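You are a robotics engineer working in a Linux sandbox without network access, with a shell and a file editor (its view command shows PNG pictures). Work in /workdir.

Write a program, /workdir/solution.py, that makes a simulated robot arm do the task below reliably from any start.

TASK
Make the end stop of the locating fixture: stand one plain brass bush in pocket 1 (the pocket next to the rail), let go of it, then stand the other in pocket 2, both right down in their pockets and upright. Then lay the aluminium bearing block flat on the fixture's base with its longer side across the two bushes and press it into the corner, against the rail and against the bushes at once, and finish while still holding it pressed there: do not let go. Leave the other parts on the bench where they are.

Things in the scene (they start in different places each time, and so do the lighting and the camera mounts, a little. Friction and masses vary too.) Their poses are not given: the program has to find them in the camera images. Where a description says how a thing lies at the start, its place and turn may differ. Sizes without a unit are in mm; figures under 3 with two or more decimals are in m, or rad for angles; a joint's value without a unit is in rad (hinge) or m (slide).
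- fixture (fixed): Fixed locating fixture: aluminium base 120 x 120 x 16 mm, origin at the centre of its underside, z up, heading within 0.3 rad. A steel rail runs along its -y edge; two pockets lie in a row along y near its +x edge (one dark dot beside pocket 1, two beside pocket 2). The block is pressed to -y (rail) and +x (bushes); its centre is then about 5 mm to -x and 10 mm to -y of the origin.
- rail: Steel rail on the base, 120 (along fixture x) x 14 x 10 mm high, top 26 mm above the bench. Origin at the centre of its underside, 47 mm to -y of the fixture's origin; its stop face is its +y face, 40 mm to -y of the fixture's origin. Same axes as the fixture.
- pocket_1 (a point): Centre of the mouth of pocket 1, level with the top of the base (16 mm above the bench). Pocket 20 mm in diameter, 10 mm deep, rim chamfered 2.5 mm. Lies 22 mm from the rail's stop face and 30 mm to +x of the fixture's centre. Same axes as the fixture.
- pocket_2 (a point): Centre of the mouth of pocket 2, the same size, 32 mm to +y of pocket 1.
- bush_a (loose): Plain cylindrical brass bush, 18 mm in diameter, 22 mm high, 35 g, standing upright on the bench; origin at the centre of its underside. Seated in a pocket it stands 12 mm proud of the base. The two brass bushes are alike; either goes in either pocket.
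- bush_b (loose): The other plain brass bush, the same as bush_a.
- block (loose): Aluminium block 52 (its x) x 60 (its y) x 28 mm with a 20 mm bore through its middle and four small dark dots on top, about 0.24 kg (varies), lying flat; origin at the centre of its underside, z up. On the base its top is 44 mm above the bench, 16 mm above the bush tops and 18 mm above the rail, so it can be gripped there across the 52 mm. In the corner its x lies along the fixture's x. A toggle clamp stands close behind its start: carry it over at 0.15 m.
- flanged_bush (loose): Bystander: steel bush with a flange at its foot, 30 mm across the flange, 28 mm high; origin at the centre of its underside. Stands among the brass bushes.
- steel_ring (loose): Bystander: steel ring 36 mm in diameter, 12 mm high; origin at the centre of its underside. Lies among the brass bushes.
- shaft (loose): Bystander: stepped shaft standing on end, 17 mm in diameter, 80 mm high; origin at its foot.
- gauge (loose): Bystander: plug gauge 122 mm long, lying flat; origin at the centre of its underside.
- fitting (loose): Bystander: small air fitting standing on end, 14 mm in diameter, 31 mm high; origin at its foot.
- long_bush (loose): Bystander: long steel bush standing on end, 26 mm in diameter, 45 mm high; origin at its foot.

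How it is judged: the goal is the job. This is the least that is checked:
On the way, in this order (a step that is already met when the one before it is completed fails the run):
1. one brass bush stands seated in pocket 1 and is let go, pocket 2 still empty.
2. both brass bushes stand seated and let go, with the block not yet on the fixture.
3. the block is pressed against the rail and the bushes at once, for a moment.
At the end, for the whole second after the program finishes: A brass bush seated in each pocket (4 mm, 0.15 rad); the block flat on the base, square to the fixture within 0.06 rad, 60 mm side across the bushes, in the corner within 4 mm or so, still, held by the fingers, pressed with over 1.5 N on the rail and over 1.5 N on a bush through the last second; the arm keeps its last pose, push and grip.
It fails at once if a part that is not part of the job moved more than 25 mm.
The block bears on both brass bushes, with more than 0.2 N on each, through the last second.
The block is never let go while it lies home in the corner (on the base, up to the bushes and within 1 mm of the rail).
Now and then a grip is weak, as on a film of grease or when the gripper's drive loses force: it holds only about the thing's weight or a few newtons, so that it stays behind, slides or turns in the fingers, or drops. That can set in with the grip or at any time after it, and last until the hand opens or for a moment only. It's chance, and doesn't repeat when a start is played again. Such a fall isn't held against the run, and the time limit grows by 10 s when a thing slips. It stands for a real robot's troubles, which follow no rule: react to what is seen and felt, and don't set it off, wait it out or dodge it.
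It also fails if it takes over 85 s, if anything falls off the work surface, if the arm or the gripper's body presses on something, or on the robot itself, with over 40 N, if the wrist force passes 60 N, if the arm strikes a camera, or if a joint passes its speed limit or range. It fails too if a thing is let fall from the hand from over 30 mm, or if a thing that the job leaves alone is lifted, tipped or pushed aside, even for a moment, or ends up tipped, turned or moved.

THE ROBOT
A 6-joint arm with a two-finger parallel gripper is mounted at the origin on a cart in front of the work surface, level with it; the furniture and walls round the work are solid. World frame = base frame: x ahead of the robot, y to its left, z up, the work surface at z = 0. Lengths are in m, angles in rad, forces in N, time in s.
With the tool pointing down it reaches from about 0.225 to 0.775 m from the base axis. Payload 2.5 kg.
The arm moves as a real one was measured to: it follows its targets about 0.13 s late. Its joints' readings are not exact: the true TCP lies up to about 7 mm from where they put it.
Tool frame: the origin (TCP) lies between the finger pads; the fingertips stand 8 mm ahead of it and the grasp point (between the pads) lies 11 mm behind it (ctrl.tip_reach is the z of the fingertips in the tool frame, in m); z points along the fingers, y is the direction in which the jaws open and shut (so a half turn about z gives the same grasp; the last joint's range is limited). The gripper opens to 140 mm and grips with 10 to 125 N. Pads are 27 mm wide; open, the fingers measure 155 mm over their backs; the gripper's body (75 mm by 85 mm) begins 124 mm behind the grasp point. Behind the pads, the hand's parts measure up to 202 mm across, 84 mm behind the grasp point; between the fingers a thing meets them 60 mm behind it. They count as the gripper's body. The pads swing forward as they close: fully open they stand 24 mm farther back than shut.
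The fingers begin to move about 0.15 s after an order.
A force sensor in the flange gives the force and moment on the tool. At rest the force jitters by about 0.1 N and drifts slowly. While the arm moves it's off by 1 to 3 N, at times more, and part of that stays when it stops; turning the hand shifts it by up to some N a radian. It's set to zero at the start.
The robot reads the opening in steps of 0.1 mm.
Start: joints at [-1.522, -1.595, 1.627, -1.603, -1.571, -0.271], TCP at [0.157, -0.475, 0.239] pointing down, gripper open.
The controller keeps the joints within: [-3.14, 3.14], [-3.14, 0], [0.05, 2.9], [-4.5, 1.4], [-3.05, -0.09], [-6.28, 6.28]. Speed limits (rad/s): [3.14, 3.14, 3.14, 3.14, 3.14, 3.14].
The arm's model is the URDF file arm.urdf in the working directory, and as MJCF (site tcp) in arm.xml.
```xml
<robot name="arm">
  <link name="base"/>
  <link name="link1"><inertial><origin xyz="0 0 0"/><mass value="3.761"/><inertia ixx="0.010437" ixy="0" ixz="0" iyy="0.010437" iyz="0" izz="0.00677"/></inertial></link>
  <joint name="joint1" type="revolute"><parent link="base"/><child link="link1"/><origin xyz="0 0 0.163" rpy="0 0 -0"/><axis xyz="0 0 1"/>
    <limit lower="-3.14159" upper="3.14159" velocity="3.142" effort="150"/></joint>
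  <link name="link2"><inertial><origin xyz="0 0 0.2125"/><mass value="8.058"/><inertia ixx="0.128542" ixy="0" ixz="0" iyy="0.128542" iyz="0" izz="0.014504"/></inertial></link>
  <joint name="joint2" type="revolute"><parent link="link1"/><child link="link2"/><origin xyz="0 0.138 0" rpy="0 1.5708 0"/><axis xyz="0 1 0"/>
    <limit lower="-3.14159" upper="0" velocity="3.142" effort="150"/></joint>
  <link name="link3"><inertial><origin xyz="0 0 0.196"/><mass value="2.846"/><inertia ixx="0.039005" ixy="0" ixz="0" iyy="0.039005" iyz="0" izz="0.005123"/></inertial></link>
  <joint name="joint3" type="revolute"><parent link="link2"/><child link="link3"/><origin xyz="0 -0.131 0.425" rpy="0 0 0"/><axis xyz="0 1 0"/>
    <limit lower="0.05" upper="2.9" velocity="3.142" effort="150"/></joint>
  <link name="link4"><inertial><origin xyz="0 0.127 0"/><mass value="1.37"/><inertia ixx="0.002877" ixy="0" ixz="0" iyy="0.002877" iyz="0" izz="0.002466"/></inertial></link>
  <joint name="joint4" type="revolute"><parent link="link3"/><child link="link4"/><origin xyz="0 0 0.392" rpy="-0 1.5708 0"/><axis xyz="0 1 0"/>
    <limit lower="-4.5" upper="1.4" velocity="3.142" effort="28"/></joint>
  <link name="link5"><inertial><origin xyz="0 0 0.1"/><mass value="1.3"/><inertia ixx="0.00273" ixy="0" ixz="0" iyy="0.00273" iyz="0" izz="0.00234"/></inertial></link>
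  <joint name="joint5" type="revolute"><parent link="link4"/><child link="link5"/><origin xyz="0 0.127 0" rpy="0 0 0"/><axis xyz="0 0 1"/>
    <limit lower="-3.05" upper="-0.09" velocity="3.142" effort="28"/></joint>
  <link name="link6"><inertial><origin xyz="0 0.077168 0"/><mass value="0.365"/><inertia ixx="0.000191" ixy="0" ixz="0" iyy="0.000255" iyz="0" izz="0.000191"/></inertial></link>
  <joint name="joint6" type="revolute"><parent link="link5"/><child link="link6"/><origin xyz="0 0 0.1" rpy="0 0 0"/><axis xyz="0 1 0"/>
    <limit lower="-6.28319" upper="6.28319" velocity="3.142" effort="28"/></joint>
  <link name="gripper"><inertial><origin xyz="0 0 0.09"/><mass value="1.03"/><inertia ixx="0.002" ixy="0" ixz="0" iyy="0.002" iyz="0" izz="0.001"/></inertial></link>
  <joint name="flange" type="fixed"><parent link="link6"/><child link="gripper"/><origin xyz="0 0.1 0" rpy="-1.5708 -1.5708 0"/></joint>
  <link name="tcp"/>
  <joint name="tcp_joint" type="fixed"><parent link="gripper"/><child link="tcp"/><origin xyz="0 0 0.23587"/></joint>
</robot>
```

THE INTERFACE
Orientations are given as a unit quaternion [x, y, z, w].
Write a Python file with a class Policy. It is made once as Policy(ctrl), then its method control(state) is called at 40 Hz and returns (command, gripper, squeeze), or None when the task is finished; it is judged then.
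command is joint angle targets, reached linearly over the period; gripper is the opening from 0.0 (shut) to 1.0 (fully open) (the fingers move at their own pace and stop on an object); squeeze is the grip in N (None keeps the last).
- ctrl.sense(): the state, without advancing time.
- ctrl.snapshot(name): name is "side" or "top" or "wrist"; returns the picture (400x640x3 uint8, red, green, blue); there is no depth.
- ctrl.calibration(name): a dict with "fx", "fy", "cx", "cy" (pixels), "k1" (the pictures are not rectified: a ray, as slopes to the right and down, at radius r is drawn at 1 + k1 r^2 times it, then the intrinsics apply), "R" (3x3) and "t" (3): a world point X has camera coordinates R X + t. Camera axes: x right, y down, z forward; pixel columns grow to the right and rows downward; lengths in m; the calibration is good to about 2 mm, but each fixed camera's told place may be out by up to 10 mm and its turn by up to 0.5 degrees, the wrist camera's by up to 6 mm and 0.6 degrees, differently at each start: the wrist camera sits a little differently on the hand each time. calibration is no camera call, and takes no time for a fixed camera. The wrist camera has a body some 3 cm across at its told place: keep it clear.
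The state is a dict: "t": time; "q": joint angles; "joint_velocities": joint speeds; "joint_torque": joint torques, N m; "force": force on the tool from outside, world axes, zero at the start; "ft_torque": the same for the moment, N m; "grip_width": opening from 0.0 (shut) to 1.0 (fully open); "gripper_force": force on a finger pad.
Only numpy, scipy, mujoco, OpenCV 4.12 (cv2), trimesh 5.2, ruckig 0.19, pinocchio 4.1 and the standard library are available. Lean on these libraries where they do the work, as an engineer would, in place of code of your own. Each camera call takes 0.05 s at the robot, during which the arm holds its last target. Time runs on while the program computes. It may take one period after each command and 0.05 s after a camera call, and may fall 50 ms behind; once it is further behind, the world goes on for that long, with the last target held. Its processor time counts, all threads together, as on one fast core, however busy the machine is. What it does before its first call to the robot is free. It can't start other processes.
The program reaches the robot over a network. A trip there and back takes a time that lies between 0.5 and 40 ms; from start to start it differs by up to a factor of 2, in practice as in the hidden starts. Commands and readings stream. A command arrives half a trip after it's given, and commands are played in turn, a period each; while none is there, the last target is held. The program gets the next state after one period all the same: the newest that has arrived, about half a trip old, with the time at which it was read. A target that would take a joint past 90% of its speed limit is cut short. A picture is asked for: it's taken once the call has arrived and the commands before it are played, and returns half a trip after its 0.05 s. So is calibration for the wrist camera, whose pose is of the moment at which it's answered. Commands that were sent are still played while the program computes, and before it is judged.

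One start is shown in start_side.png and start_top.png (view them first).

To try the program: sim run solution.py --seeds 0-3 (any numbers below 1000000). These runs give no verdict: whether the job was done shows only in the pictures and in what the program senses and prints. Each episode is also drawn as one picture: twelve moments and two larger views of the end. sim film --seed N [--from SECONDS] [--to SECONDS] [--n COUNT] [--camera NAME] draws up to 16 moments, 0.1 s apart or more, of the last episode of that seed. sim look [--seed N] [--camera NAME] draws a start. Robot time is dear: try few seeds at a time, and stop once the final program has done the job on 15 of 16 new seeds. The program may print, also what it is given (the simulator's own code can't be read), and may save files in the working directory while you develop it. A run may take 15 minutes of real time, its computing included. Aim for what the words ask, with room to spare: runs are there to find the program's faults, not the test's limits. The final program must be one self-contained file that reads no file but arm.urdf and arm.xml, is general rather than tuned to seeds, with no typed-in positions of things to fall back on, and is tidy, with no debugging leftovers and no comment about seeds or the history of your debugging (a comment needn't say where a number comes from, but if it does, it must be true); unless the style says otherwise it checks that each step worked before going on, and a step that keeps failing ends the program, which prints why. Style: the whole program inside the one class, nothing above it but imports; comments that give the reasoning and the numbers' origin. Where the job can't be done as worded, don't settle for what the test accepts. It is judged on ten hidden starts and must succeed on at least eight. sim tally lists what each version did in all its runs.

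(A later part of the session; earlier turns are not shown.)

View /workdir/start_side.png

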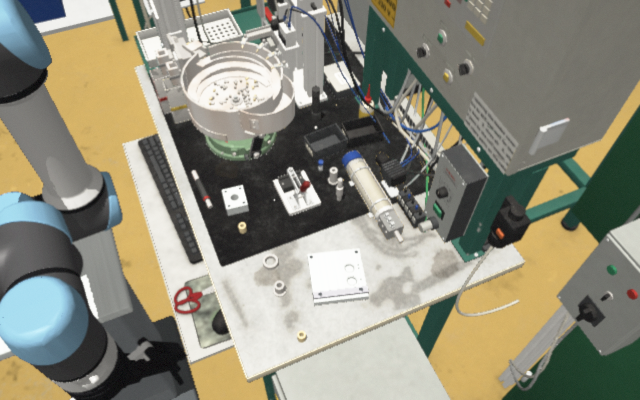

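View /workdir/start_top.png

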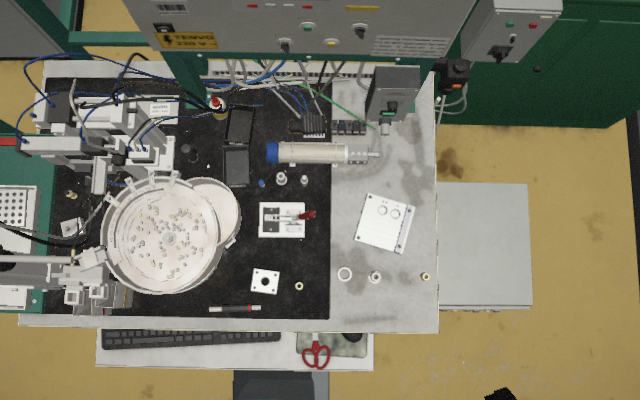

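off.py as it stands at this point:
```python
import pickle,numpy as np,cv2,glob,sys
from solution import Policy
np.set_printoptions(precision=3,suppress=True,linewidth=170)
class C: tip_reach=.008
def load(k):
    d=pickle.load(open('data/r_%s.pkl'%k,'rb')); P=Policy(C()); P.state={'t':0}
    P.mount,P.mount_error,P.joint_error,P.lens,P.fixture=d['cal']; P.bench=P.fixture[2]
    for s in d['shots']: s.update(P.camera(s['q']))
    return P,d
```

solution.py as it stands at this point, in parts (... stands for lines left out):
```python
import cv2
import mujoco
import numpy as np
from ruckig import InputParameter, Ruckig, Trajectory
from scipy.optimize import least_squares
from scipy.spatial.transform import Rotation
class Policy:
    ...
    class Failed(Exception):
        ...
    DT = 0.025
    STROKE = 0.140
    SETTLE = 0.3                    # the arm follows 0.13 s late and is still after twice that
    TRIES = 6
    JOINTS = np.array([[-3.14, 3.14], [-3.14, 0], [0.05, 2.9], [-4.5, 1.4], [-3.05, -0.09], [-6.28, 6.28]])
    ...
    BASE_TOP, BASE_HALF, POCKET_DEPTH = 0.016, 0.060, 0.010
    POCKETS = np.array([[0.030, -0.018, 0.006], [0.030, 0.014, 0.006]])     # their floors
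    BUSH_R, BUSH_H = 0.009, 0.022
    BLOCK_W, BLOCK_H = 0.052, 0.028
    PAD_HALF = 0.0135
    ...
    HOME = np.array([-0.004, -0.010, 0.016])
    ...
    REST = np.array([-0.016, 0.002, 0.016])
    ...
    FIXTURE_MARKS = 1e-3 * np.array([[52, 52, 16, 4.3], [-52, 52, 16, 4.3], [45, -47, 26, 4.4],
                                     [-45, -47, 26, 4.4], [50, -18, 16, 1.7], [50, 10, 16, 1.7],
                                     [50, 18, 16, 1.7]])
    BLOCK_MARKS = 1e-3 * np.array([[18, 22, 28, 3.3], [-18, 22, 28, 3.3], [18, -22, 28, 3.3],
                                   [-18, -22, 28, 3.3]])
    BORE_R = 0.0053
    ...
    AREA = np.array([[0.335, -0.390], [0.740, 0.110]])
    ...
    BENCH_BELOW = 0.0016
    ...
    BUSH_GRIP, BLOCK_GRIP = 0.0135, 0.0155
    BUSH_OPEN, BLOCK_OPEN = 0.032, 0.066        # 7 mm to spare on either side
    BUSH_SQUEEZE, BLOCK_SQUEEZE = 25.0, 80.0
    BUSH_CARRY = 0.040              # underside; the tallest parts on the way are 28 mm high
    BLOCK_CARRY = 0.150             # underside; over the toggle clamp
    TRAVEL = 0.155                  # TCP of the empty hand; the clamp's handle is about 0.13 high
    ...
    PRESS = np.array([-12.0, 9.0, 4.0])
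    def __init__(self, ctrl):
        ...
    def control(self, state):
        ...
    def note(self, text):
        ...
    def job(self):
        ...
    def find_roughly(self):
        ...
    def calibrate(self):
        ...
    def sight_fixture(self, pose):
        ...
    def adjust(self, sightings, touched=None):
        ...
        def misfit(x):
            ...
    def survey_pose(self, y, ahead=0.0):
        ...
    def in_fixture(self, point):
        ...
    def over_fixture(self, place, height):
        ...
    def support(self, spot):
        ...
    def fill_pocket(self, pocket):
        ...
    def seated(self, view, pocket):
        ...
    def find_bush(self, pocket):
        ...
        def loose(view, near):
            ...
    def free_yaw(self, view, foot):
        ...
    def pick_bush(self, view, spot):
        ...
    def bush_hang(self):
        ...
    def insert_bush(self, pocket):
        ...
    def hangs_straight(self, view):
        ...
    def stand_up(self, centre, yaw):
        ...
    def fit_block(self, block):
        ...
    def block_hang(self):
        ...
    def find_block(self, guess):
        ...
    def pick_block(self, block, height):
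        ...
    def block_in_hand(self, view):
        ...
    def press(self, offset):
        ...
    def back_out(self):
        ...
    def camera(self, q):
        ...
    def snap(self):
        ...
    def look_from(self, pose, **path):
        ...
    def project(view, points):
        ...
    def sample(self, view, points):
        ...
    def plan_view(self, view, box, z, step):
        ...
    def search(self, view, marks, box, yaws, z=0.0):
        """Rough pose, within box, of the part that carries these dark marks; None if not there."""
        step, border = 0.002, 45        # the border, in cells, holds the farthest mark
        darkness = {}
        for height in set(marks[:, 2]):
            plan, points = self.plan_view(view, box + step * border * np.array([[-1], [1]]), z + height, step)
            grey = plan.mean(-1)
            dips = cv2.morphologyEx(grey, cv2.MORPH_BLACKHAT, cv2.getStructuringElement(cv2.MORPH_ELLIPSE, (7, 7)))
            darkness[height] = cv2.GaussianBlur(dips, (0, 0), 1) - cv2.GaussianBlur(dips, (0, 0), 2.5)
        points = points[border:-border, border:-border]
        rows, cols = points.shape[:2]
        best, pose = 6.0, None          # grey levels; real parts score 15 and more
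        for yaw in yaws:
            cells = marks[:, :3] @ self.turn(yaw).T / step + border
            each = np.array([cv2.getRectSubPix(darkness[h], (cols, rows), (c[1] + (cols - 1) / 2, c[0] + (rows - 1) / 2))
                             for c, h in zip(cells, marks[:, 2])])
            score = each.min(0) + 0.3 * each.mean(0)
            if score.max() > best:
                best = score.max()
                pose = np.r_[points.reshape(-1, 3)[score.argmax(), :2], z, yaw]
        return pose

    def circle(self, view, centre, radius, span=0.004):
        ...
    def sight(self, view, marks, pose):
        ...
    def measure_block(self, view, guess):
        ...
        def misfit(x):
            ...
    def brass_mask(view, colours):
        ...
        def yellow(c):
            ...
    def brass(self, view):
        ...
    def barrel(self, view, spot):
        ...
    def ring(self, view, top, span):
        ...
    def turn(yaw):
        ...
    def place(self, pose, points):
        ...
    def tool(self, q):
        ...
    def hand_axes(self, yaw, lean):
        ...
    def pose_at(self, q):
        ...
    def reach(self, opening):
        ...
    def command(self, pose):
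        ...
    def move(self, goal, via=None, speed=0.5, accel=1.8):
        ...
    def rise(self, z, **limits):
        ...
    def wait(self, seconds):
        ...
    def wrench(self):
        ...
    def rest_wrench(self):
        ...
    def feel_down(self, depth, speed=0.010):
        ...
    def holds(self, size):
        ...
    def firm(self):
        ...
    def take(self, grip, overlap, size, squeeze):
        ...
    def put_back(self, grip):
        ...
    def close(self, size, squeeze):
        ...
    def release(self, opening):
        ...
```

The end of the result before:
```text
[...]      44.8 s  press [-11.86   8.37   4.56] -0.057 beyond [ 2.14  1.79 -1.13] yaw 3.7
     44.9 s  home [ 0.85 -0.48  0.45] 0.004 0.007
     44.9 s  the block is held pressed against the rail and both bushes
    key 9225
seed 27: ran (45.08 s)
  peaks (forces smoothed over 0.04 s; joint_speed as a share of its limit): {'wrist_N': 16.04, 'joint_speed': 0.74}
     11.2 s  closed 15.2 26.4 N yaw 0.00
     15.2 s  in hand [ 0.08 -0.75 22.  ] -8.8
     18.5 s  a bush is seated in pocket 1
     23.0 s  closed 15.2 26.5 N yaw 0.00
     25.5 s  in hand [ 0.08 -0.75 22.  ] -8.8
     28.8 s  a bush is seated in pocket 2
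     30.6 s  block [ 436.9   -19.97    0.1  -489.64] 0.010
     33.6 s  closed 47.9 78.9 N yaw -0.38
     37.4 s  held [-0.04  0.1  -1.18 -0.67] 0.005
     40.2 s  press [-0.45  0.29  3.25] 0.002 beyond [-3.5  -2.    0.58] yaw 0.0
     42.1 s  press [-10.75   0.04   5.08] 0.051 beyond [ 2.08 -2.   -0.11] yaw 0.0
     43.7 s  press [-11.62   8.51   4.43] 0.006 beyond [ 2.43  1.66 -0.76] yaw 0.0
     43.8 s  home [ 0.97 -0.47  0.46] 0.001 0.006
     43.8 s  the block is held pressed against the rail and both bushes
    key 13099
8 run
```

```bash
cd /workdir; python - <<'E'
from off import *
o=[]
P,d=load(12539)
for s in d['shots'][3:11]: o.append(cv2.resize(s['image'][90:270,230:410],None,fx=2,fy=2,interpolation=cv2.INTER_CUBIC))
for k in (10977,11493,10201,13353):
    P,d=load(k); v=d['shots'][-1]; e=P.place(P.fixture,P.POCKETS[0]+[0,0,.022])
    plan,pts=P.plan_view(v,e[:2]+[[-.018],[.01801]],e[2],.0001); im=np.ascontiguousarray(plan[:360,:360].clip(0,255).astype('u1'))
    c=(P.turn(P.fixture[3])@[.0013,0,0])*1e4+180; cv2.circle(im,(int(c[1]),int(c[0])),90,(255,0,0)); cv2.circle(im,(int(c[1]),int(c[0])),53,(255,0,0)); o.append(im)
cv2.imwrite('pics/o.png',np.vstack([np.hstack(o[i:i+4]) for i in range(0,len(o),4)])[...,::-1])
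P,d=load(12539)
for st,p,o in d['log'][::4]:
    if 12.3<st['t']<17.5: print(round(st['t'],2),p[2],round(st['grip_width']*140,1),round(st['gripper_force'],1),st['force'])
E
```

View /workdir/pics/o.png

```text
12.31 0.020000691398290523 15.2 26.5 [-0.441  0.924  2.332]
12.41 0.020000691398290523 15.2 26.5 [-0.261  0.95   2.305]
12.51 0.023481804806288732 15.2 26.4 [-0.054  0.968  0.568]
12.61 0.03505641948829137 17.2 5.8 [-0.129  0.702 -1.342]
12.71 0.04705641948829136 14.4 26.8 [-0.655  0.044 -0.065]
12.81 0.05798975282162469 14.4 26.8 [-0.114  0.403  0.276]
12.91 0.06000069139829052 14.4 26.8 [-1.013  0.648  0.584]
13.01 0.06000069139829052 14.4 26.8 [-0.198  0.306  0.029]
13.11 0.06000069139829052 14.4 26.8 [-0.594  0.624 -0.215]
13.21 0.060000691398290514 14.4 26.8 [-0.687  0.459 -0.558]
13.31 0.06000069139829052 14.4 26.8 [-1.131  0.32   0.008]
13.41 0.06000069139829053 14.4 26.8 [-2.042  0.092  1.56 ]
13.51 0.060000691398290514 14.4 26.8 [-1.471  0.569  0.622]
13.61 0.06000069139829052 14.4 26.8 [-0.954  0.756  0.902]
13.71 0.06000069139829052 14.4 26.8 [-1.677  1.141  0.575]
13.81 0.06000069139829052 14.4 26.8 [-1.567 -0.312  0.597]
13.91 0.06000069139829052 14.4 26.8 [-1.143 -0.777 -0.28 ]
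14.01 0.06000069139829052 14.4 26.8 [-1.343 -0.046 -0.497]
14.11 0.06000069139829052 14.4 26.8 [-1.282 -0.233 -0.079]
14.21 0.06000069139829052 14.4 26.8 [ 0.157  0.638 -0.017]
14.31 0.06000069139829052 14.4 26.8 [0.037 2.109 0.875]
14.41 0.06000069139829052 14.4 26.8 [-0.159  0.756  0.369]
14.51 0.06000069139829052 14.4 26.8 [-0.753  0.158  0.387]
14.61 0.06000069139829052 14.4 26.8 [-1.531  0.181  0.408]
14.71 0.06000069139829052 14.4 26.8 [-1.296  0.186  0.472]
14.87 0.06000069139829053 14.4 26.8 [-1.112  0.42   0.311]
14.97 0.06000069139829052 14.4 26.8 [0.248 0.191 0.619]
15.07 0.060000691398290514 14.4 26.8 [ 0.365  0.467 -0.071]
15.17 0.06000069139829052 14.4 26.8 [0.306 1.017 0.867]
15.27 0.06000069139829052 14.4 26.8 [-0.559  0.554  0.532]
15.37 0.06000069139829052 14.4 26.8 [-0.467 -0.441  0.49 ]
15.47 0.059550691398290514 14.4 26.8 [-0.509  0.574  0.452]
15.57 0.05346936068707477 14.4 26.8 [-0.491  0.259  0.781]
15.67 0.051600691398290516 14.4 26.8 [0.039 0.345 0.762]
15.77 0.051600691398290516 14.4 26.8 [-1.171  0.394  0.139]
15.87 0.051600691398290516 14.4 26.8 [-0.758  0.411  0.299]
15.97 0.051600691398290516 14.4 26.8 [-0.61   0.541 -0.136]
16.07 0.051350691398290516 14.4 26.8 [-0.564  0.999  0.08 ]
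16.17 0.050350691398290515 14.4 26.8 [-0.865  1.054  0.051]
16.27 0.049350691398290514 14.4 26.8 [-0.495  0.39   0.191]
16.37 0.04835069139829051 14.4 26.8 [-0.966  0.992  0.196]
16.47 0.04735069139829051 14.4 26.8 [-0.421  0.584  0.185]
16.57 0.04635069139829051 14.4 26.8 [-0.883  0.626  0.098]
16.67 0.04535069139829051 14.4 26.8 [-1.021  0.324  0.544]
16.77 0.04435069139829051 14.4 26.8 [-0.903  0.408  0.771]
16.87 0.04335069139829051 14.4 26.8 [-0.664  0.152  0.71 ]
16.97 0.04235069139829051 14.4 26.8 [-0.254  0.102  0.167]
17.07 0.04365333804096791 14.4 27.6 [-1.436  1.022  7.291]
17.17 0.04365333804096791 14.4 27.0 [-0.372  0.148  1.82 ]
17.27 0.04365333804096791 16.7 5.4 [-0.584  0.141  0.363]
17.37 0.04365333804096791 31.9 0.0 [-0.45   0.328  0.902]
17.47 0.0441033380409679 31.9 0.0 [-0.418  0.666  0.757]
```

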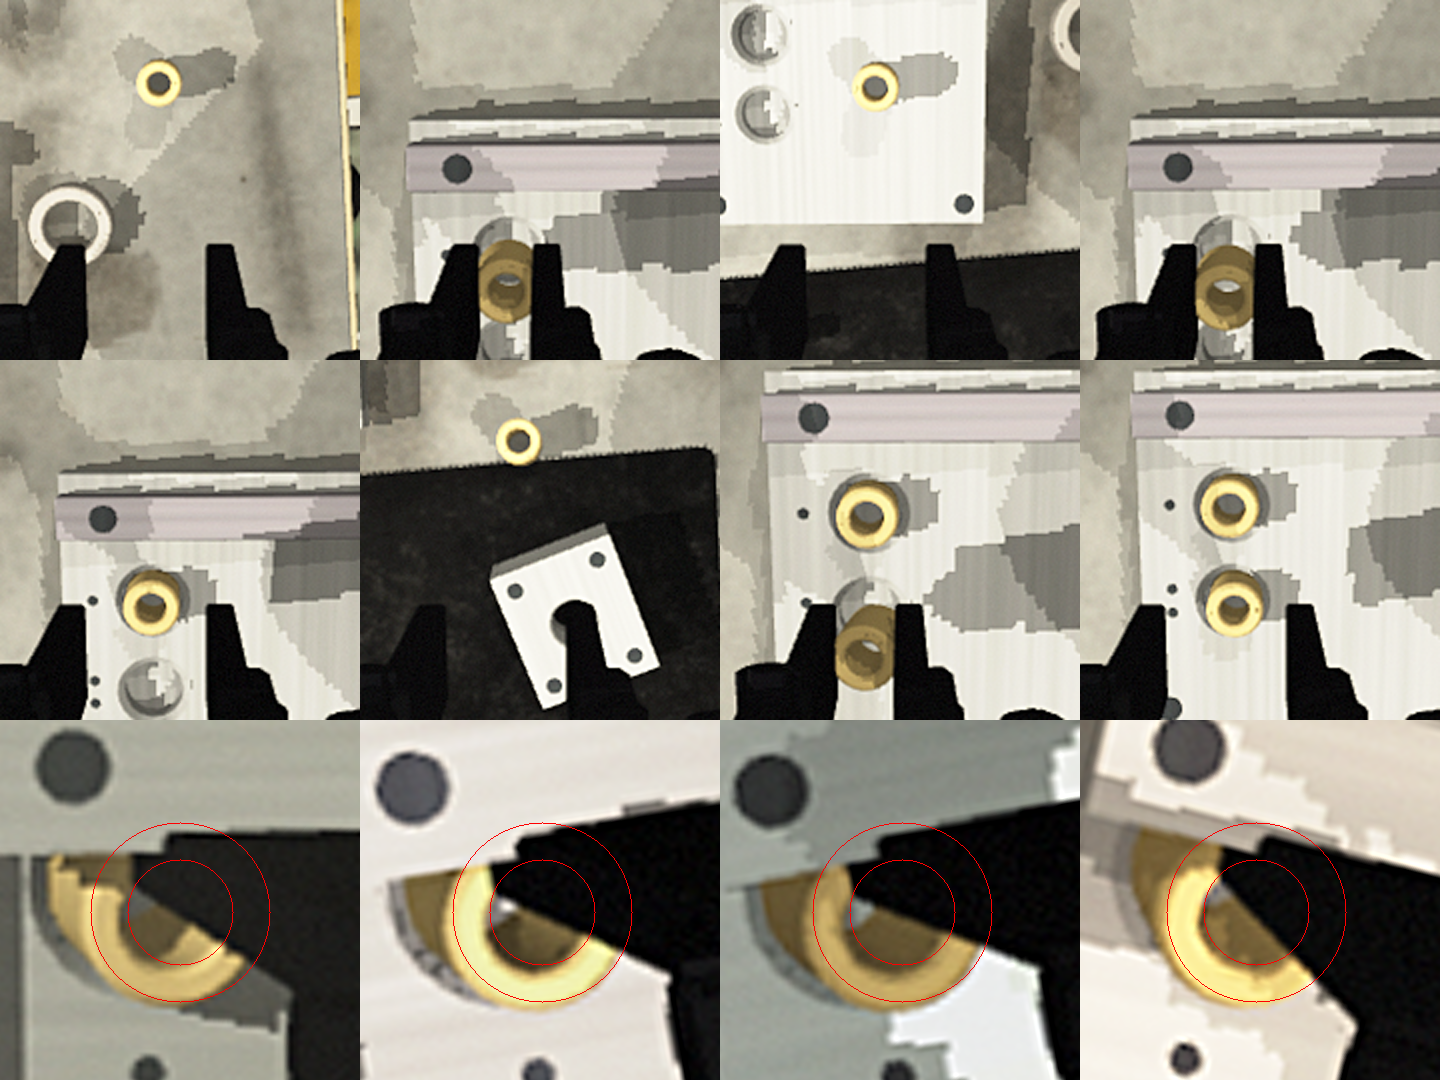

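```bash
cd /workdir; python - <<'E'
from off import *
P,d=load(9969); V=[s for s in d['shots'] if s['time']>34]
t=pickle.load(open(sorted(glob.glob('data/start*'))[3],'rb')); top=dict(t['top_cal'],image=t['top']); side=dict(t['side_cal'],image=t['side'])
rows=[]
for v in (top,side,V[1]):
    r=[]
    for z in (.12,.15,.18,.21,.24):
        im=np.ascontiguousarray(P.plan_view(v,np.array([[.42,-.05],[.75,.3]]),z,.001)[0].clip(0,255).astype('u1'))
        for x in(.5,.6,.7): cv2.line(im,(0,int((x-.42)*1e3)),(400,int((x-.42)*1e3)),(255,0,0))
        for y in(0,.1,.2): cv2.line(im,(int((y+.05)*1e3),0),(int((y+.05)*1e3),400),(255,0,0))
        r.append(im)
    rows.append(np.hstack(r))
cv2.imwrite('pics/o.png',np.vstack(rows)[...,::-1])
import re,solution
src=open('solution.py').read().replace("        return pose\n\n    def circle","        print('score %.1f'%best,pose);return pose\n\n    def circle"); ns={}; exec(src,ns); P.__class__=ns['Policy']
ay=np.arange(-1.56,1.57,.06)
for v in V: P.search(v,P.BLOCK_MARKS,P.AREA,ay,.008)
print('real')
for k in (9633,11220,7230,12539,8520,11073,13099):
    P,d=load(k);P.__class__=ns['Policy']; P.search(d['shots'][0],P.BLOCK_MARKS,P.AREA,ay,.008); P.search(d['shots'][0],P.FIXTURE_MARKS[:4],P.AREA,np.arange(-.36,.37,.02));P.search(d['shots'][-2],P.BLOCK_MARKS,P.AREA,ay,.041)
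E
cat > inj2.py <<'E'
_Q=Policy
class Policy(_Q):
    def firm(s): return True if getattr(s,'loose',0)==1 and __GREASE__ else super().firm()
    def release(s,o):
        if getattr(s,'loose',0)==1: s.loose=2; s.note('released at %s'%(s.in_fixture(s.measure_block(s.snap(),s.search(s.snap(),s.BLOCK_MARKS,s.pose[:2]+[[-.03],[.03]],[s.pose[3]],.016))[0][:3])*1e3))
        yield from super().release(o)
    def note(s,t):
        super().note(t)
        if t.startswith('press'):
            s.n=getattr(s,'n',0)+1
            if s.n==2: s.loose=1; s.note('INJECT')
    def control(s,st):
        r=super().control(st)
        if r is not None and getattr(s,'loose',0)==1: return r[0],.0518/.14,r[2]
        return r
E
(cat solution.py dbg.py; sed s/__GREASE__/True/ inj2.py) > dev.py; (cat solution.py dbg.py; sed s/__GREASE__/False/ inj2.py) > dev2.py;  sim run dev.py --seeds 30 | tail -n 24;  sim run dev2.py --seeds 31 | tail -n 22
```

View /workdir/pics/o.png

```text
score 31.9 [ 0.587 -0.026  0.008 -1.38 ]
score 42.2 [ 0.595 -0.014  0.008  0.66 ]
score 26.8 [ 0.595 -0.018  0.008  0.54 ]
score 38.7 [ 0.603 -0.006  0.008  1.56 ]
real
score 57.8 [ 0.487 -0.064  0.008  0.42 ]
score 60.2 [ 0.571 -0.3    0.    -0.22 ]
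score 49.7 [ 0.555 -0.294  0.041 -0.24 ]
score 84.4 [ 0.419 -0.084  0.008 -0.3  ]
score 97.2 [ 0.591 -0.21   0.    -0.2  ]
score 78.9 [ 0.575 -0.204  0.041 -0.18 ]
score 89.5 [ 0.449 -0.018  0.008 -0.36 ]
score 62.2 [ 0.575 -0.244  0.     0.1  ]
score 51.1 [ 0.559 -0.242  0.041  0.06 ]
score 99.0 [ 0.427 -0.086  0.008  0.3  ]
score 89.8 [ 0.561 -0.234  0.    -0.08 ]
score 63.9 [ 0.545 -0.232  0.041 -0.12 ]
score 85.6 [ 0.473 -0.058  0.008 -0.3  ]
score 96.7 [ 0.633 -0.23   0.    -0.14 ]
score 64.8 [ 0.619 -0.224  0.041 -0.12 ]
score 113.8 [ 0.455 -0.046  0.008  0.   ]
score 81.1 [ 0.581 -0.246  0.    -0.14 ]
score 31.3 [ 0.565 -0.238  0.041 -0.12 ]
score 74.3 [ 0.437 -0.024  0.008 -0.48 ]
score 92.4 [ 0.619 -0.232  0.    -0.12 ]
score 53.8 [ 0.605 -0.228  0.041 -0.12 ]
  peaks (forces smoothed over 0.04 s; joint_speed as a share of its limit): {'wrist_N': 15.1, 'joint_speed': 0.71}
  printed:
      6.4 s  touch 8.5 of 20.0
    cal [5, 7, 7] [ 3.69 -1.58 -2.2  -6.39 -8.88  3.04] [0.   4.68 3.65 1.46 0.59 0.47] [ 577.95 -291.07   -0.15   53.39] rms 0.06
     10.9 s  closed 15.3 26.5 N yaw 0.00
     13.6 s  in hand [-0.29 -0.74 22.  ] -8.6
     15.8 s  touch 12.7 of 16.5
     16.9 s  a bush is seated in pocket 1
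     21.4 s  closed 15.3 26.5 N yaw 0.00
     24.5 s  in hand [-0.29 -0.74 22.  ] -8.6
     26.8 s  touch 12.7 of 16.5
     27.9 s  a bush is seated in pocket 2
     29.8 s  block [ 459.98   -2.54   -0.74 -446.42] 0.010
     32.7 s  closed 47.9 79.1 N yaw -0.50
     36.6 s  held [-0.23  0.05 -0.63 -0.96] 0.004
     39.4 s  press [-0.62  0.56  3.11] 0.005 beyond [-3.5  -2.    0.39] yaw 0.0
     41.3 s  press [-10.96  -0.63   4.65] 0.033 beyond [ 2.18 -2.   -0.18] yaw 0.0
     41.3 s  INJECT
     42.9 s  press [-11.9    8.44   4.92] -0.103 beyond [ 2.55  1.51 -0.64] yaw 0.0
     43.0 s  home [ 1.14 -0.23  0.53] 0.007 0.014
     43.0 s  the block is held pressed against the rail and both bushes
    key 10714
seed 30 drawn, picture: /workdir/pics/film_37_30.png
1 run
     26.6 s  in hand [ 0.51 -0.49 22.  ] -8.6
     28.1 s  touch 5.3 of 16.5
     29.2 s  a bush is seated in pocket 2
     31.0 s  block [ 430.73  -44.85    0.02 -492.23] 0.007
     34.0 s  closed 47.9 78.8 N yaw -0.47
     37.7 s  held [ 0.06 -0.05 -0.92 -0.87] 0.004
     40.5 s  press [-0.43  0.07  3.11] 0.000 beyond [-3.5  -2.    0.34] yaw 0.0
     42.4 s  press [-10.99  -0.34   5.01] 0.053 beyond [ 2.34 -2.   -0.39] yaw 0.0
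     42.4 s  INJECT
     42.6 s  the grip gives way under the push
     43.6 s  released at [-15.84   1.93  17.42]
     45.1 s  block [ 590.26 -244.63   15.92  -20.09] 0.003
     48.0 s  closed 47.9 80.4 N yaw 0.00
     49.4 s  held [ 0.09 -0.11 -0.44 -3.6 ] 0.000
     52.0 s  press [-1.36  0.5   3.29] 0.009 beyond [-3.5  -2.    0.36] yaw 0.0
     53.9 s  press [-10.65  -0.52   4.85] 0.057 beyond [ 2.14 -2.   -0.4 ] yaw 0.0
     55.5 s  press [-11.66   8.77   4.51] -0.016 beyond [ 2.35  1.83 -1.14] yaw 0.0
     55.6 s  home [ 0.95 -0.5   0.33] 0.001 0.006
     55.6 s  the block is held pressed against the rail and both bushes
    key 10377
seed 31 drawn, picture: /workdir/pics/film_38_31.png
1 run
```

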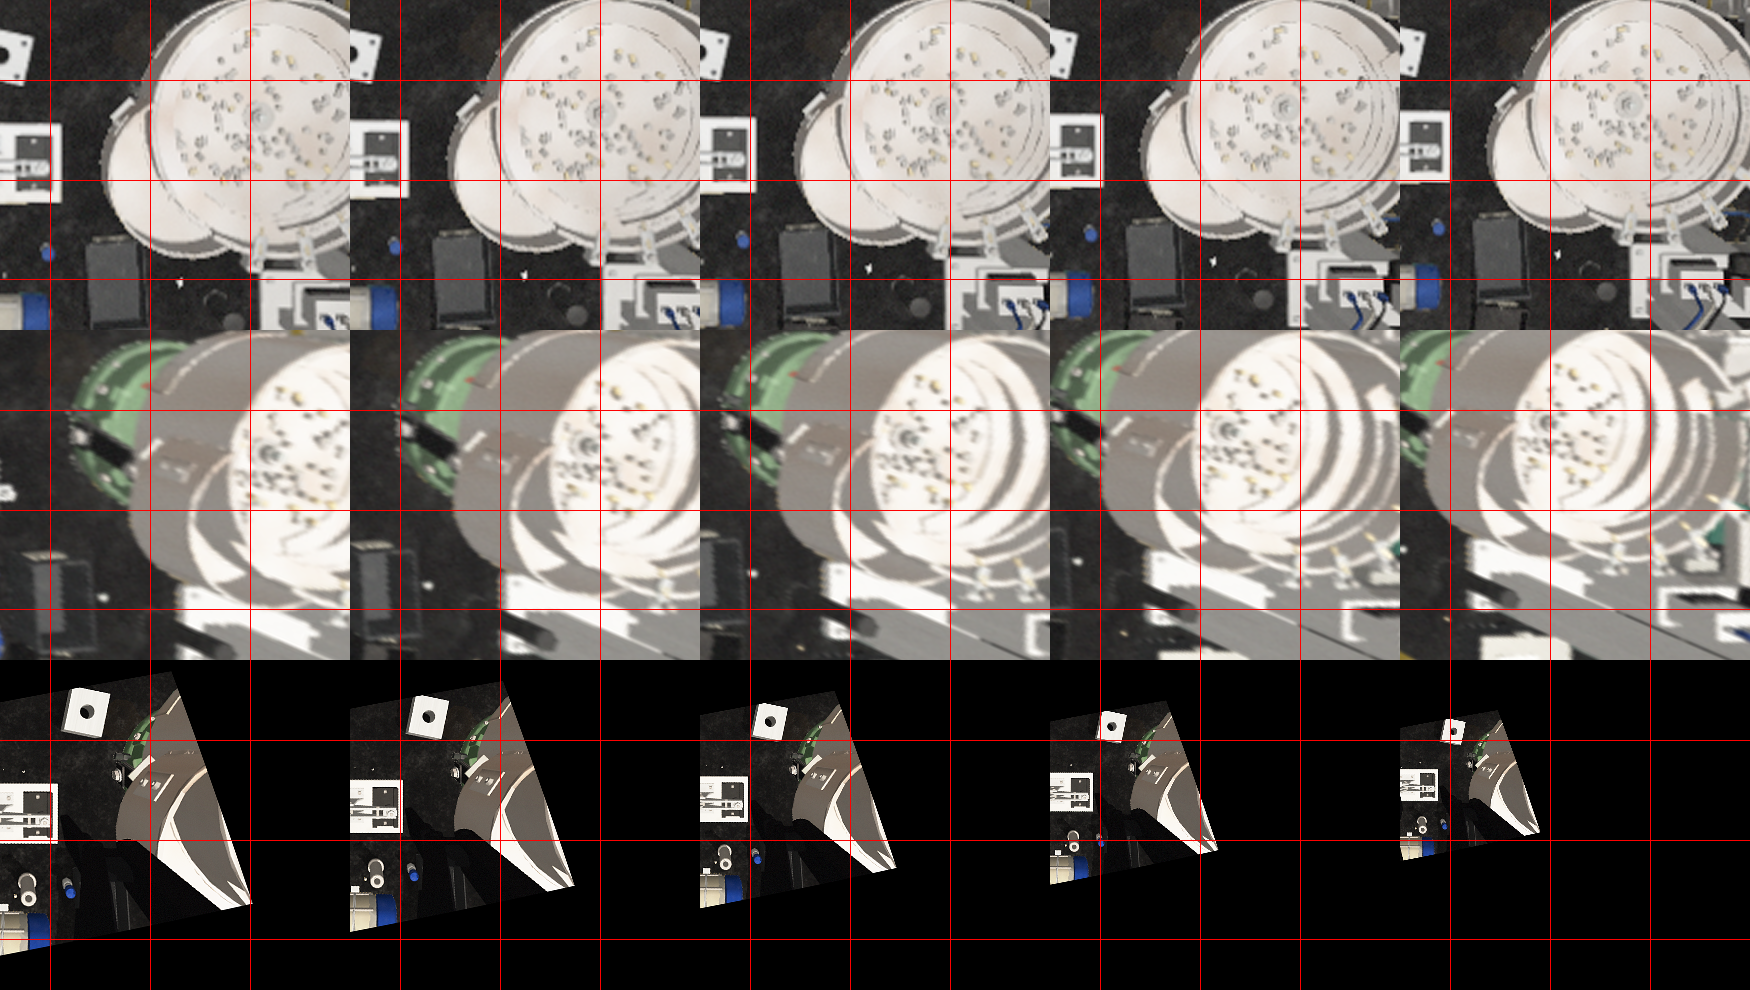

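```bash
cd /workdir; python - <<'E'
from off import *
P,d=load(10377)
o=[cv2.resize(s['image'][100:270,235:405],None,fx=3,fy=3,interpolation=cv2.INTER_CUBIC) for s in d['shots'][6:9]]
cv2.imwrite('pics/o.png',np.hstack(o)[...,::-1])
for st,p,o in d['log'][::3]:
    if 22.5<st['t']<24.3 or 27.7<st['t']<28.6: print(round(st['t'],2),p[2:4],round(st['grip_width']*140,1),round(st['gripper_force'],1),st['force'],st['ft_torque'])
src=open('solution.py').read().replace("        return pose\n\n    def circle","        print('score %.1f'%best,pose,end=' | ');return pose\n\n    def circle"); ns={}; exec(src,ns); P.__class__=ns['Policy']
ay=np.arange(-1.56,1.57,.06)
for f in sorted(glob.glob('data/start*')):
    t=pickle.load(open(f,'rb')); top=dict(t['top_cal'],image=t['top'])
    P.search(top,P.BLOCK_MARKS,P.AREA,ay);P.search(top,P.BLOCK_MARKS,np.array([[.53,-.39],[.74,.11]]),ay);P.search(top,P.FIXTURE_MARKS[:4],P.AREA,np.arange(-.36,.37,.02));P.search(top,P.FIXTURE_MARKS[:4],np.array([[.335,-.14],[.74,.11]]),np.arange(-.36,.37,.02));print()
for k,t in((9633,47.4),(11220,35.5),(7230,35.8),(9969,34.9),(9969,37.1)):
    P,d=load(k); v=min(d['shots'],key=lambda s:abs(s['time']-t)); print(v['pose'],P.measure_block(v,P.search(v,P.BLOCK_MARKS,P.AREA,ay,.007)))
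E
```

View /workdir/pics/o.png

```text
22.54 [ 0.023 -1.592] 31.9 0.0 [-1.323 -2.784 -0.115] [-0.008  0.021 -0.057]
22.62 [ 0.022 -1.592] 31.9 0.0 [-0.948 -2.679 -0.292] [-0.007  0.007 -0.046]
22.69 [ 0.02  -1.592] 31.9 0.0 [ 0.13  -2.395 -0.615] [-0.004  0.01  -0.063]
22.77 [ 0.02  -1.592] 31.9 0.0 [ 0.211 -2.982 -0.272] [-0.018 -0.016 -0.057]
22.84 [ 0.02  -1.592] 31.9 0.0 [-0.089 -2.711 -0.049] [-0.014 -0.009 -0.049]
22.92 [ 0.02  -1.592] 31.9 0.0 [-0.636 -3.029  0.295] [-0.014 -0.001 -0.056]
22.99 [ 0.02  -1.592] 31.9 0.0 [-0.978 -2.582  0.48 ] [-0.005  0.002 -0.052]
23.07 [ 0.02  -1.592] 31.9 0.0 [-0.73  -2.602  0.326] [-0.007 -0.005 -0.055]
23.14 [ 0.02  -1.592] 18.0 4.0 [-0.433 -1.792  0.25 ] [-0.11  -0.065 -0.049]
23.22 [ 0.02  -1.592] 15.8 24.7 [-0.812 -2.978  1.626] [-0.063  0.075 -0.053]
23.29 [ 0.02  -1.592] 15.8 24.7 [-1.002 -3.219  1.526] [-0.068  0.063 -0.051]
23.37 [ 0.02  -1.592] 15.8 24.7 [-0.651 -2.943  1.647] [-0.067  0.07  -0.048]
23.44 [ 0.021 -1.592] 15.8 24.7 [-0.501 -3.105  1.308] [-0.061  0.067 -0.053]
23.52 [ 0.026 -1.592] 15.8 24.6 [-0.413 -3.344  0.401] [-0.121  0.024 -0.061]
23.59 [ 0.035 -1.592] 15.8 24.5 [-0.263 -3.144 -1.631] [-0.008  0.005 -0.057]
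23.67 [ 0.044 -1.592] 15.8 24.5 [-0.291 -2.559 -2.245] [ 0.001  0.015 -0.043]
23.74 [ 0.053 -1.592] 15.8 24.5 [-0.997 -2.664 -1.338] [-0.005  0.012 -0.045]
23.82 [ 0.06  -1.592] 15.8 24.5 [-1.6   -2.652 -1.009] [-0.016  0.002 -0.052]
23.89 [ 0.06  -1.592] 15.8 24.5 [-0.572 -1.877 -0.841] [ 0.003  0.015 -0.037]
23.97 [ 0.06  -1.592] 15.8 24.5 [-0.831 -3.235 -0.648] [-0.009  0.006 -0.052]
24.04 [ 0.06  -1.592] 15.8 24.5 [-0.843 -2.679  0.06 ] [-0.003  0.006 -0.044]
24.12 [ 0.06  -1.589] 15.8 24.5 [-0.575 -2.582 -0.054] [-0.009  0.016 -0.049]
24.19 [ 0.06  -1.572] 15.8 24.5 [-0.733 -2.839 -0.122] [ 0.01   0.001 -0.049]
24.27 [ 0.06  -1.535] 15.8 24.5 [ 0.155 -2.235 -0.641] [ 0.041  0.007 -0.038]
27.77 [ 0.038 -0.021] 15.8 24.5 [-0.177 -0.981 -0.584] [ 0.016  0.    -0.004]
27.85 [ 0.037 -0.021] 15.8 24.5 [ 0.329 -0.785 -0.242] [ 0.013 -0.007 -0.014]
27.93 [ 0.036 -0.021] 15.8 24.5 [ 0.463 -1.177 -0.576] [-0.    -0.004 -0.013]
28.0 [ 0.035 -0.021] 15.8 24.5 [ 0.583 -0.769  0.209] [-0.012 -0.113 -0.009]
28.07 [ 0.037 -0.021] 15.8 25.1 [ 1.008 -0.682  4.368] [ 0.081 -0.25  -0.002]
28.15 [ 0.037 -0.021] 15.8 24.9 [ 0.733 -0.665  2.771] [ 0.038 -0.332 -0.004]
28.23 [ 0.037 -0.021] 15.8 24.6 [ 0.856 -0.442  0.863] [ 0.011 -0.373  0.004]
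28.3 [ 0.037 -0.021] 15.8 24.6 [ 0.709 -0.575  0.83 ] [-0.02  -0.369  0.001]
28.38 [ 0.037 -0.021] 29.6 0.0 [-0.15  -0.466 -0.317] [ 0.011 -0.004  0.   ]
28.45 [ 0.037 -0.021] 31.9 0.0 [-0.482 -0.448 -0.178] [0.013 0.005 0.004]
28.52 [ 0.037 -0.021] 31.9 0.0 [-0.417 -0.407 -0.101] [0.01  0.005 0.007]
score 41.6 [ 0.471 -0.06   0.     0.   ] | score 18.9 [ 0.58  0.01  0.   -1.56] | score 36.0 [ 0.593 -0.2    0.     0.26 ] | score 11.2 [ 0.489 -0.114  0.    -0.08 ] | 
score 38.9 [ 0.461 -0.058  0.    -0.72 ] | score 22.5 [0.598 0.    0.    1.56 ] | score 45.4 [ 0.619 -0.262  0.    -0.24 ] | score 7.1 [ 0.617  0.062  0.    -0.28 ] | 
score 51.5 [ 0.489 -0.054  0.     0.24 ] | score 21.1 [ 0.594 -0.002  0.    -1.56 ] | score 50.4 [ 0.555 -0.28   0.    -0.3  ] | score 8.0 [0.401 0.006 0.    0.32 ] | 
score 49.1 [ 0.479 -0.046  0.    -0.24 ] | score 18.6 [ 0.588 -0.01   0.    -1.56 ] | score 51.2 [ 0.577 -0.234  0.     0.06 ] | score 10.3 [ 0.523 -0.112  0.    -0.28 ] | 
score 44.1 [ 0.441 -0.034  0.    -0.12 ] | score 21.6 [ 0.58  0.    0.   -1.56] | score 48.2 [ 0.593 -0.258  0.    -0.26 ] | score 8.5 [0.631 0.036 0.    0.14 ] | 
score 46.5 [ 0.473 -0.052  0.    -0.3  ] | score 16.7 [ 0.586 -0.004  0.    -1.5  ] | score 53.3 [ 0.631 -0.228  0.    -0.14 ] | score 16.5 [ 0.729 -0.136  0.    -0.24 ] | 
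score 39.5 [ 0.443  0.016  0.    -0.24 ] | score 14.2 [ 0.588 -0.006  0.    -1.5  ] | score 43.0 [ 0.593 -0.32   0.    -0.08 ] | score 7.5 [ 0.733  0.034  0.    -0.04 ] | 
score 53.1 [ 0.457 -0.04   0.     0.   ] | score 18.3 [ 0.59  -0.002  0.    -1.56 ] | score 43.2 [ 0.585 -0.242  0.    -0.14 ] | score 10.4 [ 0.671 -0.016  0.     0.34 ] | 
[ 0.49  -0.14   0.25  -1.571  0.   ] (array([ 0.522, -0.193,  0.005,  0.067]), np.float64(0.298326952521821))
[ 0.49  -0.14   0.25  -1.571  0.   ] (array([ 0.576, -0.205,  0.017, -0.066]), np.float64(0.0023056932168806304))
[ 0.49  -0.14   0.25  -1.571  0.   ] (array([ 0.559, -0.245,  0.017,  0.187]), np.float64(0.0020613573536314945))
[ 0.49  -0.14   0.25  -1.571  0.   ] (None, None)
[ 0.62  -0.19   0.25  -1.571  0.   ] (None, None)
```

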